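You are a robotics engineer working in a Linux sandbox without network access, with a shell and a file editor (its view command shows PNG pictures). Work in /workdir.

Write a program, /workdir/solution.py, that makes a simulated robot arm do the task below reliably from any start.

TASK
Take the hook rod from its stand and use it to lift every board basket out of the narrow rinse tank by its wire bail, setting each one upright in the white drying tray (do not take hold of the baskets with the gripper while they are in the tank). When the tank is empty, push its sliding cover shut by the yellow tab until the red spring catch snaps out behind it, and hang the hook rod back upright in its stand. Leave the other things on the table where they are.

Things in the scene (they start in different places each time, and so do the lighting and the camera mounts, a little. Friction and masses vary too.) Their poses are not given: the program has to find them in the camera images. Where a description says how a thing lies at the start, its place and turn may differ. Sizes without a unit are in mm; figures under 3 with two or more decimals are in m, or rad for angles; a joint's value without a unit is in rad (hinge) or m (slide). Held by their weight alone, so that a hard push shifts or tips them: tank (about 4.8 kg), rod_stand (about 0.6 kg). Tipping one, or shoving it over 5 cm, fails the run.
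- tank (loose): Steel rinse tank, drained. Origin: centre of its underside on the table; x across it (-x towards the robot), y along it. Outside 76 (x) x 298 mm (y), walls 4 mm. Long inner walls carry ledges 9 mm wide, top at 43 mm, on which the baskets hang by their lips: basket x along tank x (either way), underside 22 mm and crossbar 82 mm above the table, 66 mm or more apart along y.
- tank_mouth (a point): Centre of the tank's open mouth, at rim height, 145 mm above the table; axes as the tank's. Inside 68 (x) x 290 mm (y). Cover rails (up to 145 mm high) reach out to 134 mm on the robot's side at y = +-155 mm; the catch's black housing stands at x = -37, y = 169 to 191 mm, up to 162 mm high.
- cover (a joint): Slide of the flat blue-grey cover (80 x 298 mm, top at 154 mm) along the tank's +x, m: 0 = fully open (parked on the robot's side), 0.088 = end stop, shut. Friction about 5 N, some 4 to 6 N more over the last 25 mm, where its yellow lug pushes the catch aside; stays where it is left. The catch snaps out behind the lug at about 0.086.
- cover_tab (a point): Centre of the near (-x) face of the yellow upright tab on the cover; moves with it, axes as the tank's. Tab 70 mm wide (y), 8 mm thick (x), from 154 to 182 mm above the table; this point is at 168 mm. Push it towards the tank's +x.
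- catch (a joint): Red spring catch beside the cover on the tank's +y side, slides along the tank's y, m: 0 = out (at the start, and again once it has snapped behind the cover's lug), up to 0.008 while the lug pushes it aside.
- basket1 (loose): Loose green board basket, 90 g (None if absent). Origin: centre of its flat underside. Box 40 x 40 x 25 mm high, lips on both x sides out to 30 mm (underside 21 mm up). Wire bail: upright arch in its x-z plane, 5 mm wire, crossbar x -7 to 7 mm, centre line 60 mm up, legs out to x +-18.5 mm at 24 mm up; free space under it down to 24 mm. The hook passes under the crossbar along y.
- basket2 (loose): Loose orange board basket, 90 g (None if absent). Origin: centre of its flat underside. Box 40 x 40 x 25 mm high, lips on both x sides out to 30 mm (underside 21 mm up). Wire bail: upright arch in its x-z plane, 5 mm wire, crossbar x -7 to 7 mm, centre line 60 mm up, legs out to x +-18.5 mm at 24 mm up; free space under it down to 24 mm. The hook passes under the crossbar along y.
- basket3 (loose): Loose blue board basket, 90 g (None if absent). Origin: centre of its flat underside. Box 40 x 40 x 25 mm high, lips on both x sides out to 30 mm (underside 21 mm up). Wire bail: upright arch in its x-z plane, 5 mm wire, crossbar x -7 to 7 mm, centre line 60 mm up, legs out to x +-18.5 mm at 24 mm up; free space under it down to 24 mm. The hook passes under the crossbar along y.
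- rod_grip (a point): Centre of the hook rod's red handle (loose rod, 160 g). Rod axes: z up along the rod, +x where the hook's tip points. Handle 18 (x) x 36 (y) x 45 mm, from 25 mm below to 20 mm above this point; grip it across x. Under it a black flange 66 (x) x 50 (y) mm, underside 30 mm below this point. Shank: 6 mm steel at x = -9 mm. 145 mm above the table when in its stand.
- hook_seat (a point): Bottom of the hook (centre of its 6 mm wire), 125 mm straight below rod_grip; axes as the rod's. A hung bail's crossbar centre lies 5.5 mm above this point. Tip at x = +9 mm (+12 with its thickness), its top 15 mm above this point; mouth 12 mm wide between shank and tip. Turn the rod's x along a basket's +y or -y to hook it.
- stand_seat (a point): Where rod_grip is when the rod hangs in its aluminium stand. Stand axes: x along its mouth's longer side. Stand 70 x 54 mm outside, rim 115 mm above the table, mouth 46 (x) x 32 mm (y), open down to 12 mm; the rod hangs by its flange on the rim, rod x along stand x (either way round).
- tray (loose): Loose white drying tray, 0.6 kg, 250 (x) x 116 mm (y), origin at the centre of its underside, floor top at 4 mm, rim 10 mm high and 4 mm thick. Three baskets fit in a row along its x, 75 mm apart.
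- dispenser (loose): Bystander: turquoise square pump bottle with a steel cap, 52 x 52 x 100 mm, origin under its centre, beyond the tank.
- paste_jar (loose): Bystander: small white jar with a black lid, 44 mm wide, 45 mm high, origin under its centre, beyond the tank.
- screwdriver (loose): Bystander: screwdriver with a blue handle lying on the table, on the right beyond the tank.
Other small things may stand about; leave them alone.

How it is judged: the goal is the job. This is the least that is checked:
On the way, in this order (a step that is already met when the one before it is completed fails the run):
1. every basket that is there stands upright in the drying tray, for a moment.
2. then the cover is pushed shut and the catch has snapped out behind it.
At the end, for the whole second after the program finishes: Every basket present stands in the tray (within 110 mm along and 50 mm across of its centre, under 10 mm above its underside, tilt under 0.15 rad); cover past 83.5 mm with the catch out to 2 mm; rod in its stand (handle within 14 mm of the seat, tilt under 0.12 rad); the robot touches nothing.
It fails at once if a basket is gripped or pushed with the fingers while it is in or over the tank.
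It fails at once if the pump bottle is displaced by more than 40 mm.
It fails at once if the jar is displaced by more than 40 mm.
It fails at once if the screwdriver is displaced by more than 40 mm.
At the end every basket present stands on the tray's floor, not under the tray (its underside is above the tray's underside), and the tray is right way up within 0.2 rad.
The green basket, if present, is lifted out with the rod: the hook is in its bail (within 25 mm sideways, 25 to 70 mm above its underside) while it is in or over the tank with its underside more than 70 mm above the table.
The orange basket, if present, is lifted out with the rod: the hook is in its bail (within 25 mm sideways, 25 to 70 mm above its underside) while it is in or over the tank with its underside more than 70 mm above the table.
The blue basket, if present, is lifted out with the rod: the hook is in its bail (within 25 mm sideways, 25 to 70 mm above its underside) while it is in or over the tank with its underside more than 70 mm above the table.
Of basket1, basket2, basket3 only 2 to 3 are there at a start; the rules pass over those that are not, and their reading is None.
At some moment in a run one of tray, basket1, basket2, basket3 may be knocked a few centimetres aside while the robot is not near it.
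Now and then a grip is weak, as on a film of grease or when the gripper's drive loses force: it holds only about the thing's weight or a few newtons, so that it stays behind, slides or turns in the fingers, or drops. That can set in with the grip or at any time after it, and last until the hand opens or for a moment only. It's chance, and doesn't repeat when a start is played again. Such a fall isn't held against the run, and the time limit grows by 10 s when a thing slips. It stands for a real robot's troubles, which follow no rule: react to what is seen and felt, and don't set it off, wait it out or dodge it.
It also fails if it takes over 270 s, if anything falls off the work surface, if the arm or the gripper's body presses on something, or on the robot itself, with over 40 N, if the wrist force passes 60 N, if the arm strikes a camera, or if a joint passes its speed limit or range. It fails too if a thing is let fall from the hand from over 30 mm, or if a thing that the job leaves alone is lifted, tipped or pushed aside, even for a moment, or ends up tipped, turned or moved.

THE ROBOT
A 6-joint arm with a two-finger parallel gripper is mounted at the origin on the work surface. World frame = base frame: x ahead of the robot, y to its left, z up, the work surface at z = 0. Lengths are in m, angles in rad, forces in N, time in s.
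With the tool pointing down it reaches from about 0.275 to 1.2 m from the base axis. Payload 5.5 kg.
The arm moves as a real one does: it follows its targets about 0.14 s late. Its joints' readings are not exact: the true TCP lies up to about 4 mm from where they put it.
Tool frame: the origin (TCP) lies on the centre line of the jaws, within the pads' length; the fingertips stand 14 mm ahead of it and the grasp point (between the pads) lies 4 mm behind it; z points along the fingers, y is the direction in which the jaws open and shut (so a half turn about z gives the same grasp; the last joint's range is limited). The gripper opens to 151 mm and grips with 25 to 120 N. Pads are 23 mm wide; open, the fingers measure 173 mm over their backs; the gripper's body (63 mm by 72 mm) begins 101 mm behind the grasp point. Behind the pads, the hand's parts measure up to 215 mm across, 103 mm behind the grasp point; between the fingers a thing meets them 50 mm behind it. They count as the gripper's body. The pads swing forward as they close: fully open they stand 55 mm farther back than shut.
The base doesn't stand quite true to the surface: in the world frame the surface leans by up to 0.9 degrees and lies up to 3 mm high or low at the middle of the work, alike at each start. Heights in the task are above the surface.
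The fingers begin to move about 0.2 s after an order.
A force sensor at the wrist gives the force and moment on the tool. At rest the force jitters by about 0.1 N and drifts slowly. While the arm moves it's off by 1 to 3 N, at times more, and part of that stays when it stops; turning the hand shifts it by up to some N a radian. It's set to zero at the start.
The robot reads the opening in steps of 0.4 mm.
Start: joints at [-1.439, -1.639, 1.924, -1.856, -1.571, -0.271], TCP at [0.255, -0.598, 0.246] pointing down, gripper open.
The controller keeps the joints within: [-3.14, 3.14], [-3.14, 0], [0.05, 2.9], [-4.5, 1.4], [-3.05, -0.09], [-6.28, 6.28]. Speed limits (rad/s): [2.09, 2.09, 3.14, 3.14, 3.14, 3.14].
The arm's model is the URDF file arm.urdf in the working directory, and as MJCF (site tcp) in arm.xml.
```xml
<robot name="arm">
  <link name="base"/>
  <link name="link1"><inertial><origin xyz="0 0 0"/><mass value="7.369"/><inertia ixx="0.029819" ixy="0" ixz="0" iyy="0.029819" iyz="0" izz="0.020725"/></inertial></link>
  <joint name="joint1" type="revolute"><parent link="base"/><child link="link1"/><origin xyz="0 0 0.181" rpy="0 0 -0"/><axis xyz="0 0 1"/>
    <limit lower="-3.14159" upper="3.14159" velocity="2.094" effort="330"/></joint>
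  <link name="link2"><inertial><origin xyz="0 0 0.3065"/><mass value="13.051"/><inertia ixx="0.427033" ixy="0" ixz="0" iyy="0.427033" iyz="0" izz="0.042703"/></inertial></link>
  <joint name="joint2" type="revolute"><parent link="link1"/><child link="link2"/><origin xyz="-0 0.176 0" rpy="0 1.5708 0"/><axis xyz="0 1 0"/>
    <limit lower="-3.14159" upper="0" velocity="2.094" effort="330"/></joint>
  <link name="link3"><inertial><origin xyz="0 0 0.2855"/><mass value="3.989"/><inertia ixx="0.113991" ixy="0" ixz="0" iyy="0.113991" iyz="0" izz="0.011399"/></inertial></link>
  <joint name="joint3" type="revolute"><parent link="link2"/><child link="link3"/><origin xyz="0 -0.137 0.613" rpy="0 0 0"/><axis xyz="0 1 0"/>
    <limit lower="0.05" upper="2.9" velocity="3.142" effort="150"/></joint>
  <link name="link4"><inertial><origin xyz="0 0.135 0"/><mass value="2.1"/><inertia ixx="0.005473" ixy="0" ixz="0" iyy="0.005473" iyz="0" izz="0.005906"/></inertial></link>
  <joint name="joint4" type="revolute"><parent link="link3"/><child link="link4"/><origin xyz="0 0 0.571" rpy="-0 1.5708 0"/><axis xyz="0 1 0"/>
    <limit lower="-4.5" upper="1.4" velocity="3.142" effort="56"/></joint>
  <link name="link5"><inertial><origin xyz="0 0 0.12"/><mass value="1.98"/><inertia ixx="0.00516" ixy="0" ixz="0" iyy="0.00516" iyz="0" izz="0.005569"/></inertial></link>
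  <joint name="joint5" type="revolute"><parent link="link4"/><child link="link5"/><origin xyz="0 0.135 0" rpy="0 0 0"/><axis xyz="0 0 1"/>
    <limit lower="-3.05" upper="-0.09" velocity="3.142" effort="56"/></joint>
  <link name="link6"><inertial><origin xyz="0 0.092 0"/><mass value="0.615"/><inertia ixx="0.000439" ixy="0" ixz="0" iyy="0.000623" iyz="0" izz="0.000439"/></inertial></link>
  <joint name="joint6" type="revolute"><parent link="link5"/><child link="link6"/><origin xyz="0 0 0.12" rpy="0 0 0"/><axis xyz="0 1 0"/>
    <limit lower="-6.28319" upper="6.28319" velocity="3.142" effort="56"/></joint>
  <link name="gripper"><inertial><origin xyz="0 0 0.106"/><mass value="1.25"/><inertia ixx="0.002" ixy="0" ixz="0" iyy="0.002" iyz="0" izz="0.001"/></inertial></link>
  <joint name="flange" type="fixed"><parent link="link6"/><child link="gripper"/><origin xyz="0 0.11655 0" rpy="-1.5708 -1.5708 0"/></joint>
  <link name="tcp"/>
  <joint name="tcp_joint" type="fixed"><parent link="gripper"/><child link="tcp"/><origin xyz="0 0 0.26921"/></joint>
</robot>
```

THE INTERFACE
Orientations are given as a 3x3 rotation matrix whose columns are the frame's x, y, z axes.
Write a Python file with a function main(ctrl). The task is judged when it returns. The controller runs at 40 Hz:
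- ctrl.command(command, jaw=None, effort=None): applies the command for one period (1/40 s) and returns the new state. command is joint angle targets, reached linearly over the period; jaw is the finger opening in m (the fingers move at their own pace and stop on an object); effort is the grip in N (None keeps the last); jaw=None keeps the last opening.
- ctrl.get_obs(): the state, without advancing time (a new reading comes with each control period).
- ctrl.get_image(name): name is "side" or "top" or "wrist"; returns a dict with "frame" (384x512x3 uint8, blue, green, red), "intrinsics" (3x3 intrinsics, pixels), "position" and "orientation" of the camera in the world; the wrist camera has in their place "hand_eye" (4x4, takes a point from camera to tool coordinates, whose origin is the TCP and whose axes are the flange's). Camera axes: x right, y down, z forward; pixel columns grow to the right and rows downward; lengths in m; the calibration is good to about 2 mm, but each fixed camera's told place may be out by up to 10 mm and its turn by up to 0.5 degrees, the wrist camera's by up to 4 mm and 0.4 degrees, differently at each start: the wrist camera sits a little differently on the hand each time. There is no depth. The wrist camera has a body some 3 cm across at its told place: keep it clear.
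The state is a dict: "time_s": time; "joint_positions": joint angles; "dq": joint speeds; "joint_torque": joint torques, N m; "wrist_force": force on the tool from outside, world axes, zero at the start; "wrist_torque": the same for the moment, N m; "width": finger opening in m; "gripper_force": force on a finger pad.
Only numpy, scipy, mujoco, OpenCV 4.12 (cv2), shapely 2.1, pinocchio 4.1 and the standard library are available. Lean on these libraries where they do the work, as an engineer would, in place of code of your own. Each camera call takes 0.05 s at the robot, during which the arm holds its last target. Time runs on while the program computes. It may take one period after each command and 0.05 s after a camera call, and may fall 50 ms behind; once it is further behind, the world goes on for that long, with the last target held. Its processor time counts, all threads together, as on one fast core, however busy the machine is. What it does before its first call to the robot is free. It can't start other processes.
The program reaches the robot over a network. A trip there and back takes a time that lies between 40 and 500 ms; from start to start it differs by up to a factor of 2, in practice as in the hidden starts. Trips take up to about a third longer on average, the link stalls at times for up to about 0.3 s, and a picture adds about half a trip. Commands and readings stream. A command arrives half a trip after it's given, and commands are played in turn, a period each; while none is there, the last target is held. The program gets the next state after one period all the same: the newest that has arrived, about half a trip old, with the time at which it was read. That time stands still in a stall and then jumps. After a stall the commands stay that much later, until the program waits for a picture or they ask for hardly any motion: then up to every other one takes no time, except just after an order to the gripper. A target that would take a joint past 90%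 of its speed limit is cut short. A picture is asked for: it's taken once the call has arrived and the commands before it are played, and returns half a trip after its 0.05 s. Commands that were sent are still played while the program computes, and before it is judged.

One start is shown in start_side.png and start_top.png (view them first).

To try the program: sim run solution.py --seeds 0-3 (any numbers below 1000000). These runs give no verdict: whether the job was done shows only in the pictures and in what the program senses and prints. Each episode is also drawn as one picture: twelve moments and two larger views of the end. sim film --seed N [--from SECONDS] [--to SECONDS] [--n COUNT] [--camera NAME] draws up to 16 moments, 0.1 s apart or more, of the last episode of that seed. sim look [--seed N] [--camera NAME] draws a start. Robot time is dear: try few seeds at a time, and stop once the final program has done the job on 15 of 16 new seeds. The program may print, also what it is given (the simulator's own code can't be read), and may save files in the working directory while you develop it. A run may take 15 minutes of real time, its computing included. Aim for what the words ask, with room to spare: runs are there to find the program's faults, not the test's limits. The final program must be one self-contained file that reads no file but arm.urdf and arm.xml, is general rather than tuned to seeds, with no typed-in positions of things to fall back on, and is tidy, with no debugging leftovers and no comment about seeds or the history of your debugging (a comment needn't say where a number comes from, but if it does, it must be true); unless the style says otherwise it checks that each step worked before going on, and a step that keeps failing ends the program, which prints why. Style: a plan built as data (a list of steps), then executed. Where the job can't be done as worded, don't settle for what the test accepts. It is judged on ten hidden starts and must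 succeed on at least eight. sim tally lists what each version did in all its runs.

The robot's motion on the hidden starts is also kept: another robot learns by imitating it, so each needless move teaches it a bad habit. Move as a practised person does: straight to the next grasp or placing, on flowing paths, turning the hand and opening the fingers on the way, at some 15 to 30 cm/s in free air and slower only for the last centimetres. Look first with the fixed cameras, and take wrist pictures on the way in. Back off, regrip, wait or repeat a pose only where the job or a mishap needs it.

View /workdir/start_side.png

View /workdir/start_top.png

```bash
cd /workdir; ls -la; cat arm.xml; sim --help; sim run --help; sim look --help; sim film --help; nproc; python -V
```

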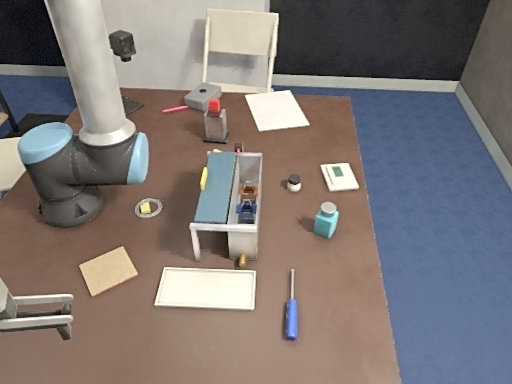

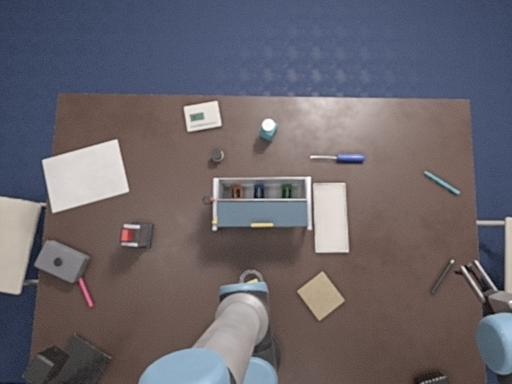

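```text
total 528
drwxr-xr-x  3 agent agent   4096 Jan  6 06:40 .
drwxr-xr-x 23 root  root    4096 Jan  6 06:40 ..
-rw-r--r--  1 agent agent   2863 Jan  1  1970 arm.urdf
-rw-r--r--  1 agent agent   1917 Jan  1  1970 arm.xml
drwxr-xr-x  2 agent agent   4096 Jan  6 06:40 pics
-rw-r--r--  1 agent agent 249713 Jan  1  1970 start_side.png
-rw-r--r--  1 agent agent 267492 Jan  1  1970 start_top.png
<mujoco model="arm">
  <compiler angle="radian" eulerseq="XYZ"/>
  <worldbody>
    <body name="link1" pos="0 0 0.181" euler="0 0 -0">
      <joint name="joint1" axis="0 0 1" range="-3.14159 3.14159" armature="7.42"/>
      <inertial pos="0 0 0" mass="7.369" fullinertia="0.029819 0.029819 0.020725 0 0 0"/>
      <body name="link2" pos="-0 0.176 0" euler="0 1.5708 0">
        <joint name="joint2" axis="0 1 0" range="-3.14159 0" armature="7.43"/>
        <inertial pos="0 0 0.3065" mass="13.051" fullinertia="0.427033 0.427033 0.042703 0 0 0"/>
        <body name="link3" pos="0 -0.137 0.613" euler="0 0 0">
          <joint name="joint3" axis="0 1 0" range="0.05 2.9" armature="2.79"/>
          <inertial pos="0 0 0.2855" mass="3.989" fullinertia="0.113991 0.113991 0.011399 0 0 0"/>
          <body name="link4" pos="0 0 0.571" euler="-0 1.5708 0">
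            <joint name="joint4" axis="0 1 0" range="-4.5 1.4" armature="0.85"/>
            <inertial pos="0 0.135 0" mass="2.1" fullinertia="0.005473 0.005473 0.005906 0 0 0"/>
            <body name="link5" pos="0 0.135 0" euler="0 0 0">
              <joint name="joint5" axis="0 0 1" range="-3.05 -0.09" armature="0.842"/>
              <inertial pos="0 0 0.12" mass="1.98" fullinertia="0.00516 0.00516 0.005569 0 0 0"/>
              <body name="link6" pos="0 0 0.12" euler="0 0 0">
                <joint name="joint6" axis="0 1 0" range="-6.28319 6.28319" armature="0.833"/>
                <inertial pos="0 0.092 0" mass="0.615" fullinertia="0.000439 0.000623 0.000439 0 0 0"/>
                <body name="gripper" pos="0 0.11655 0" euler="-1.5708 -1.5708 0">
                  <inertial pos="0 0 0.106" mass="1.25" diaginertia="0.002 0.002 0.001"/>
                  <site name="tcp" pos="0 0 0.26921"/>
                </body>
              </body>
            </body>
          </body>
        </body>
      </body>
    </body>
  </worldbody>
</mujoco>usage: sim [-h] {run,look,film,tally} ...

positional arguments:
  {run,look,film,tally}

options:
  -h, --help            show this help message and exit
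usage: sim run [-h] [--seeds SEEDS] [--film] program

positional arguments:
  program

options:
  -h, --help     show this help message and exit
  --seeds SEEDS
  --film
usage: sim look [-h] [--seed SEED] [--camera CAMERA]

options:
  -h, --help       show this help message and exit
  --seed SEED
  --camera CAMERA
usage: sim film [-h] [--seed SEED] [--from START] [--to STOP] [--n N]
                [--camera CAMERA]

options:
  -h, --help       show this help message and exit
  --seed SEED
  --from START
  --to STOP
  --n N
  --camera CAMERA
4
Python 3.13.15
```

```bash
cd /workdir; for s in 0 1 2; do sim look --seed $s; done; sim look --seed 0 --camera wrist; ls -la pics; sim tally
```

```text
picture: /workdir/pics/look_1.png
picture: /workdir/pics/look_2.png
picture: /workdir/pics/look_3.png
picture: /workdir/pics/look_4.png
total 1048
drwxr-xr-x 2 agent agent   4096 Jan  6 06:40 .
drwxr-xr-x 3 agent agent   4096 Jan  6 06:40 ..
-rw-r--r-- 1 agent agent 258410 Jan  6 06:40 look_1.png
-rw-r--r-- 1 agent agent 263322 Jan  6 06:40 look_2.png
-rw-r--r-- 1 agent agent 254159 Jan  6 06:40 look_3.png
-rw-r--r-- 1 agent agent 276756 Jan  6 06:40 look_4.png
no runs yet
```

```bash
cd /workdir; for s in 3 4 5 6 7 8; do sim look --seed $s --camera top; done;  for s in 0 1 2; do sim look --seed $s --camera top; done; python -c "
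import cv2,numpy as np
im=[cv2.imread(f'pics/look_{i}.png') for i in range(1,14)]
print([i.shape for i in im])
cv2.imwrite('m.png',np.vstack([np.hstack(im[0:2]),np.hstack(im[2:4])]))
cv2.imwrite('m2.png',np.vstack([np.hstack(im[4+3*k:7+3*k]) for k in range(3)]))
"
```

View /workdir/m.png

View /workdir/m2.png

```text
picture: /workdir/pics/look_5.png
picture: /workdir/pics/look_6.png
picture: /workdir/pics/look_7.png
picture: /workdir/pics/look_8.png
picture: /workdir/pics/look_9.png
picture: /workdir/pics/look_10.png
picture: /workdir/pics/look_11.png
picture: /workdir/pics/look_12.png
picture: /workdir/pics/look_13.png
[(384, 512, 3), (384, 512, 3), (384, 512, 3), (384, 512, 3), (384, 512, 3), (384, 512, 3), (384, 512, 3), (384, 512, 3), (384, 512, 3), (384, 512, 3), (384, 512, 3), (384, 512, 3), (384, 512, 3)]
```

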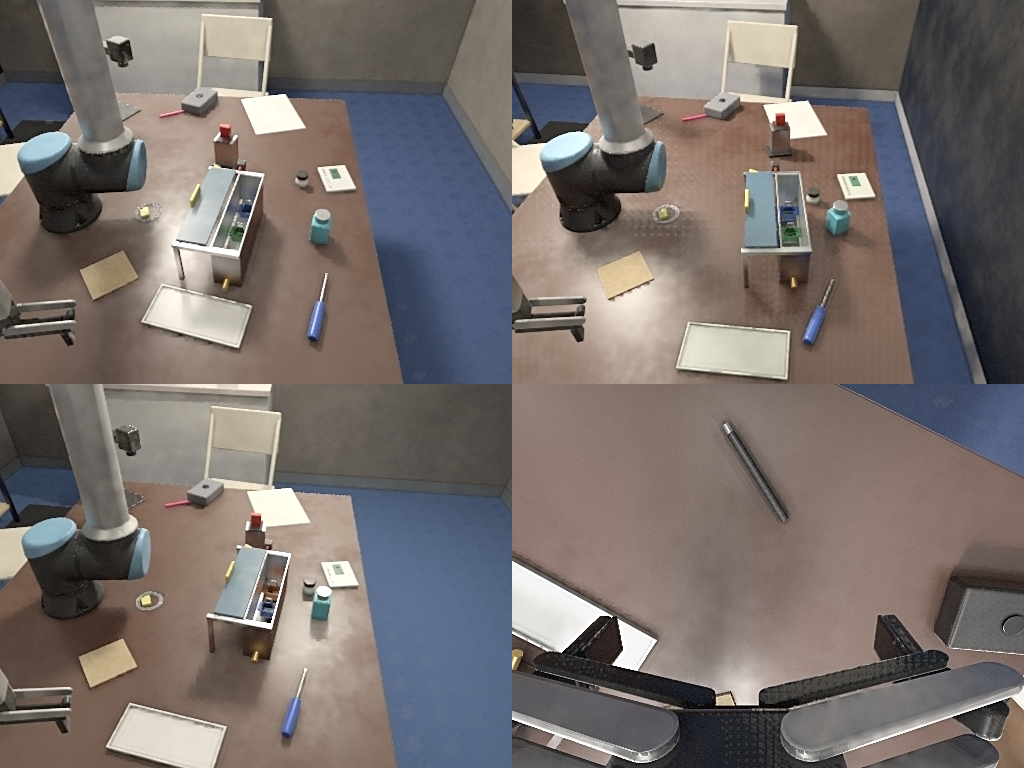

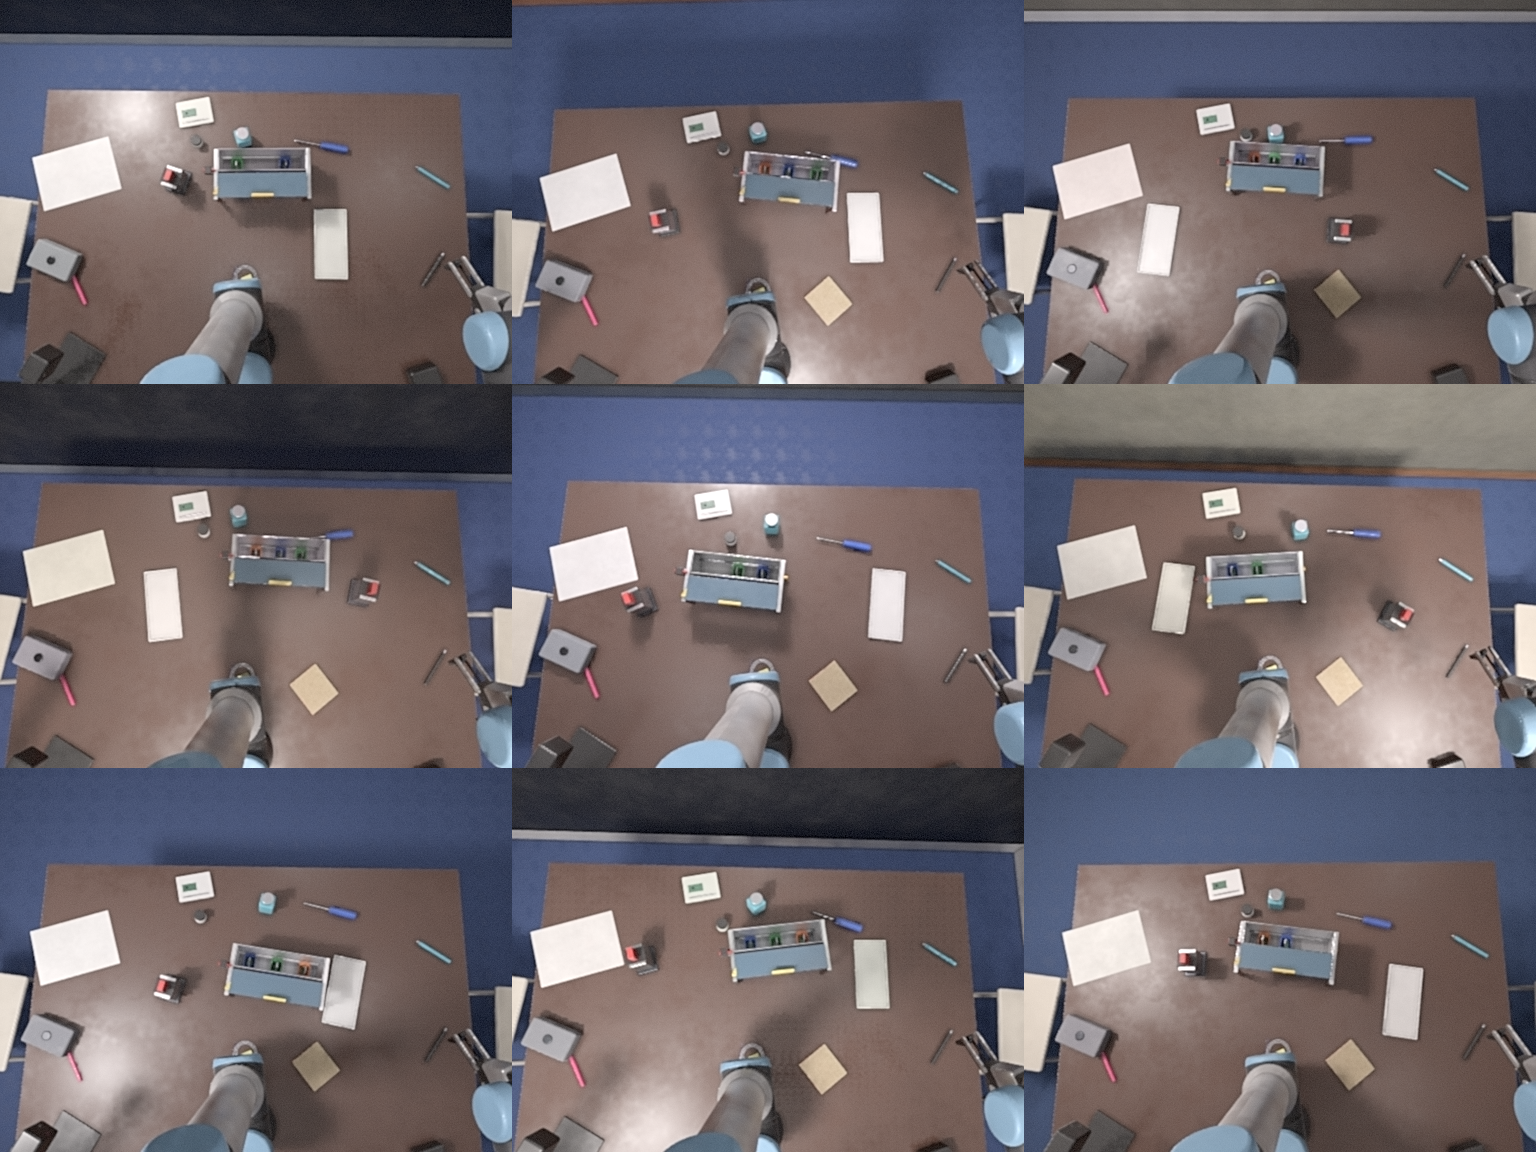

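```bash
cd /workdir; mkdir -p dev data; cat > dev/p0.py <<'E'
import pickle,time,os,numpy as np
def main(ctrl):
    o=ctrl.get_obs(); d={'obs':o}
    np.set_printoptions(precision=4,suppress=True)
    for n in ('top','side','wrist'):
        d[n]=ctrl.get_image(n); print(n,{k:v for k,v in d[n].items() if k!='frame'}, ctrl.get_obs()['time_s'])
    d['top2']=ctrl.get_image('top')
    print(o)
    pickle.dump(d,open('/workdir/data/s_%d.pkl'%int(abs(d['top']['position'][0]*1e6)),'wb'))
E
sim run dev/p0.py --seeds 0-1; ls data
```

```text
seed 0: ran (1.93 s)
  peaks (forces smoothed over 0.04 s; joint_speed as a share of its limit): {'wrist_N': 0.04, 'joint_speed': 0.0}
  printed:
    top {'intrinsics': array([[342.2698,   0.    , 253.973 ],
           [  0.    , 342.2698, 188.7617],
           [  0.    ,   0.    ,   1.    ]]), 'position': array([ 0.4171, -0.0193,  1.2657]), 'orientation': array([[ 0.0081, -0.9902,  0.1391],
           [-1.    , -0.0074,  0.0055],
           [-0.0044, -0.1392, -0.9903]])} 0.125
    side {'intrinsics': array([[397.9795,   0.    , 249.8076],
           [  0.    , 397.9795, 194.6898],
           [  0.    ,   0.    ,   1.    ]]), 'position': array([ 0.6632, -0.8749,  0.8836]), 'orientation': array([[ 0.9966,  0.0302, -0.0761],
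           [ 0.0769, -0.6624,  0.7452],
           [-0.0279, -0.7486, -0.6625]])} 0.2667
    wrist {'intrinsics': array([[322.648 ,   0.    , 257.4863],
           [  0.    , 322.648 , 191.4568],
           [  0.    ,   0.    ,   1.    ]]), 'hand_eye': array([[ 0.0007, -0.9348, -0.3552,  0.0992],
           [ 1.    ,  0.0006,  0.0002,  0.016 ],
           [ 0.0001, -0.3552,  0.9348, -0.2094],
           [ 0.    ,  0.    ,  0.    ,  1.    ]])} 0.45
    {'time_s': 0.0, 'joint_positions': array([-1.439 , -1.6387,  1.9242, -1.8563, -1.5708, -0.271 ]), 'dq': array([ 0.0001, -0.0004, -0.0014,  0.0008, -0.0018, -0.    ]), 'joint_torque': array([  0.3525, -39.9996, -47.2145,  -4.5456,   0.0276,   0.0018]), 'wrist_force': array([0., 0., 0.]), 'wrist_torque': array([-0.    , -0.0005,  0.0003]), 'gripper_force': 0.0, 'width': 0.15086000000000002}
seed 1: ran (1.77 s)
  peaks (forces smoothed over 0.04 s; joint_speed as a share of its limit): {'wrist_N': 0.04, 'joint_speed': 0.0}
  printed:
    top {'intrinsics': array([[342.2698,   0.    , 253.973 ],
           [  0.    , 342.2698, 188.7617],
           [  0.    ,   0.    ,   1.    ]]), 'position': array([0.4112, 0.003 , 1.2446]), 'orientation': array([[ 0.0147, -0.9894,  0.1444],
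           [-0.9997, -0.0173, -0.0171],
           [ 0.0194, -0.1441, -0.9894]])} 0.0917
    side {'intrinsics': array([[397.9795,   0.    , 249.8076],
           [  0.    , 397.9795, 194.6898],
           [  0.    ,   0.    ,   1.    ]]), 'position': array([ 0.6797, -0.8778,  0.8797]), 'orientation': array([[ 0.9931,  0.0588, -0.1011],
           [ 0.1149, -0.6494,  0.7518],
           [-0.0215, -0.7582, -0.6517]])} 0.2083
    wrist {'intrinsics': array([[322.648 ,   0.    , 257.4863],
           [  0.    , 322.648 , 191.4568],
           [  0.    ,   0.    ,   1.    ]]), 'hand_eye': array([[ 0.0007, -0.9348, -0.3552,  0.0992],
           [ 1.    ,  0.0006,  0.0002,  0.016 ],
           [ 0.0001, -0.3552,  0.9348, -0.2094],
           [ 0.    ,  0.    ,  0.    ,  1.    ]])} 0.3333
    {'time_s': 0.0, 'joint_positions': array([-1.439 , -1.6387,  1.9242, -1.8563, -1.5708, -0.271 ]), 'dq': array([-0.0005, -0.    , -0.0012,  0.0011, -0.0002,  0.0007]), 'joint_torque': array([  0.3535, -40.0057, -47.2122,  -4.545 ,   0.0328,   0.0042]), 'wrist_force': array([0., 0., 0.]), 'wrist_torque': array([0.0052, 0.0035, 0.002 ]), 'gripper_force': 0.0, 'width': 0.15086000000000002}
2 run
s_411190.pkl
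s_417085.pkl
```

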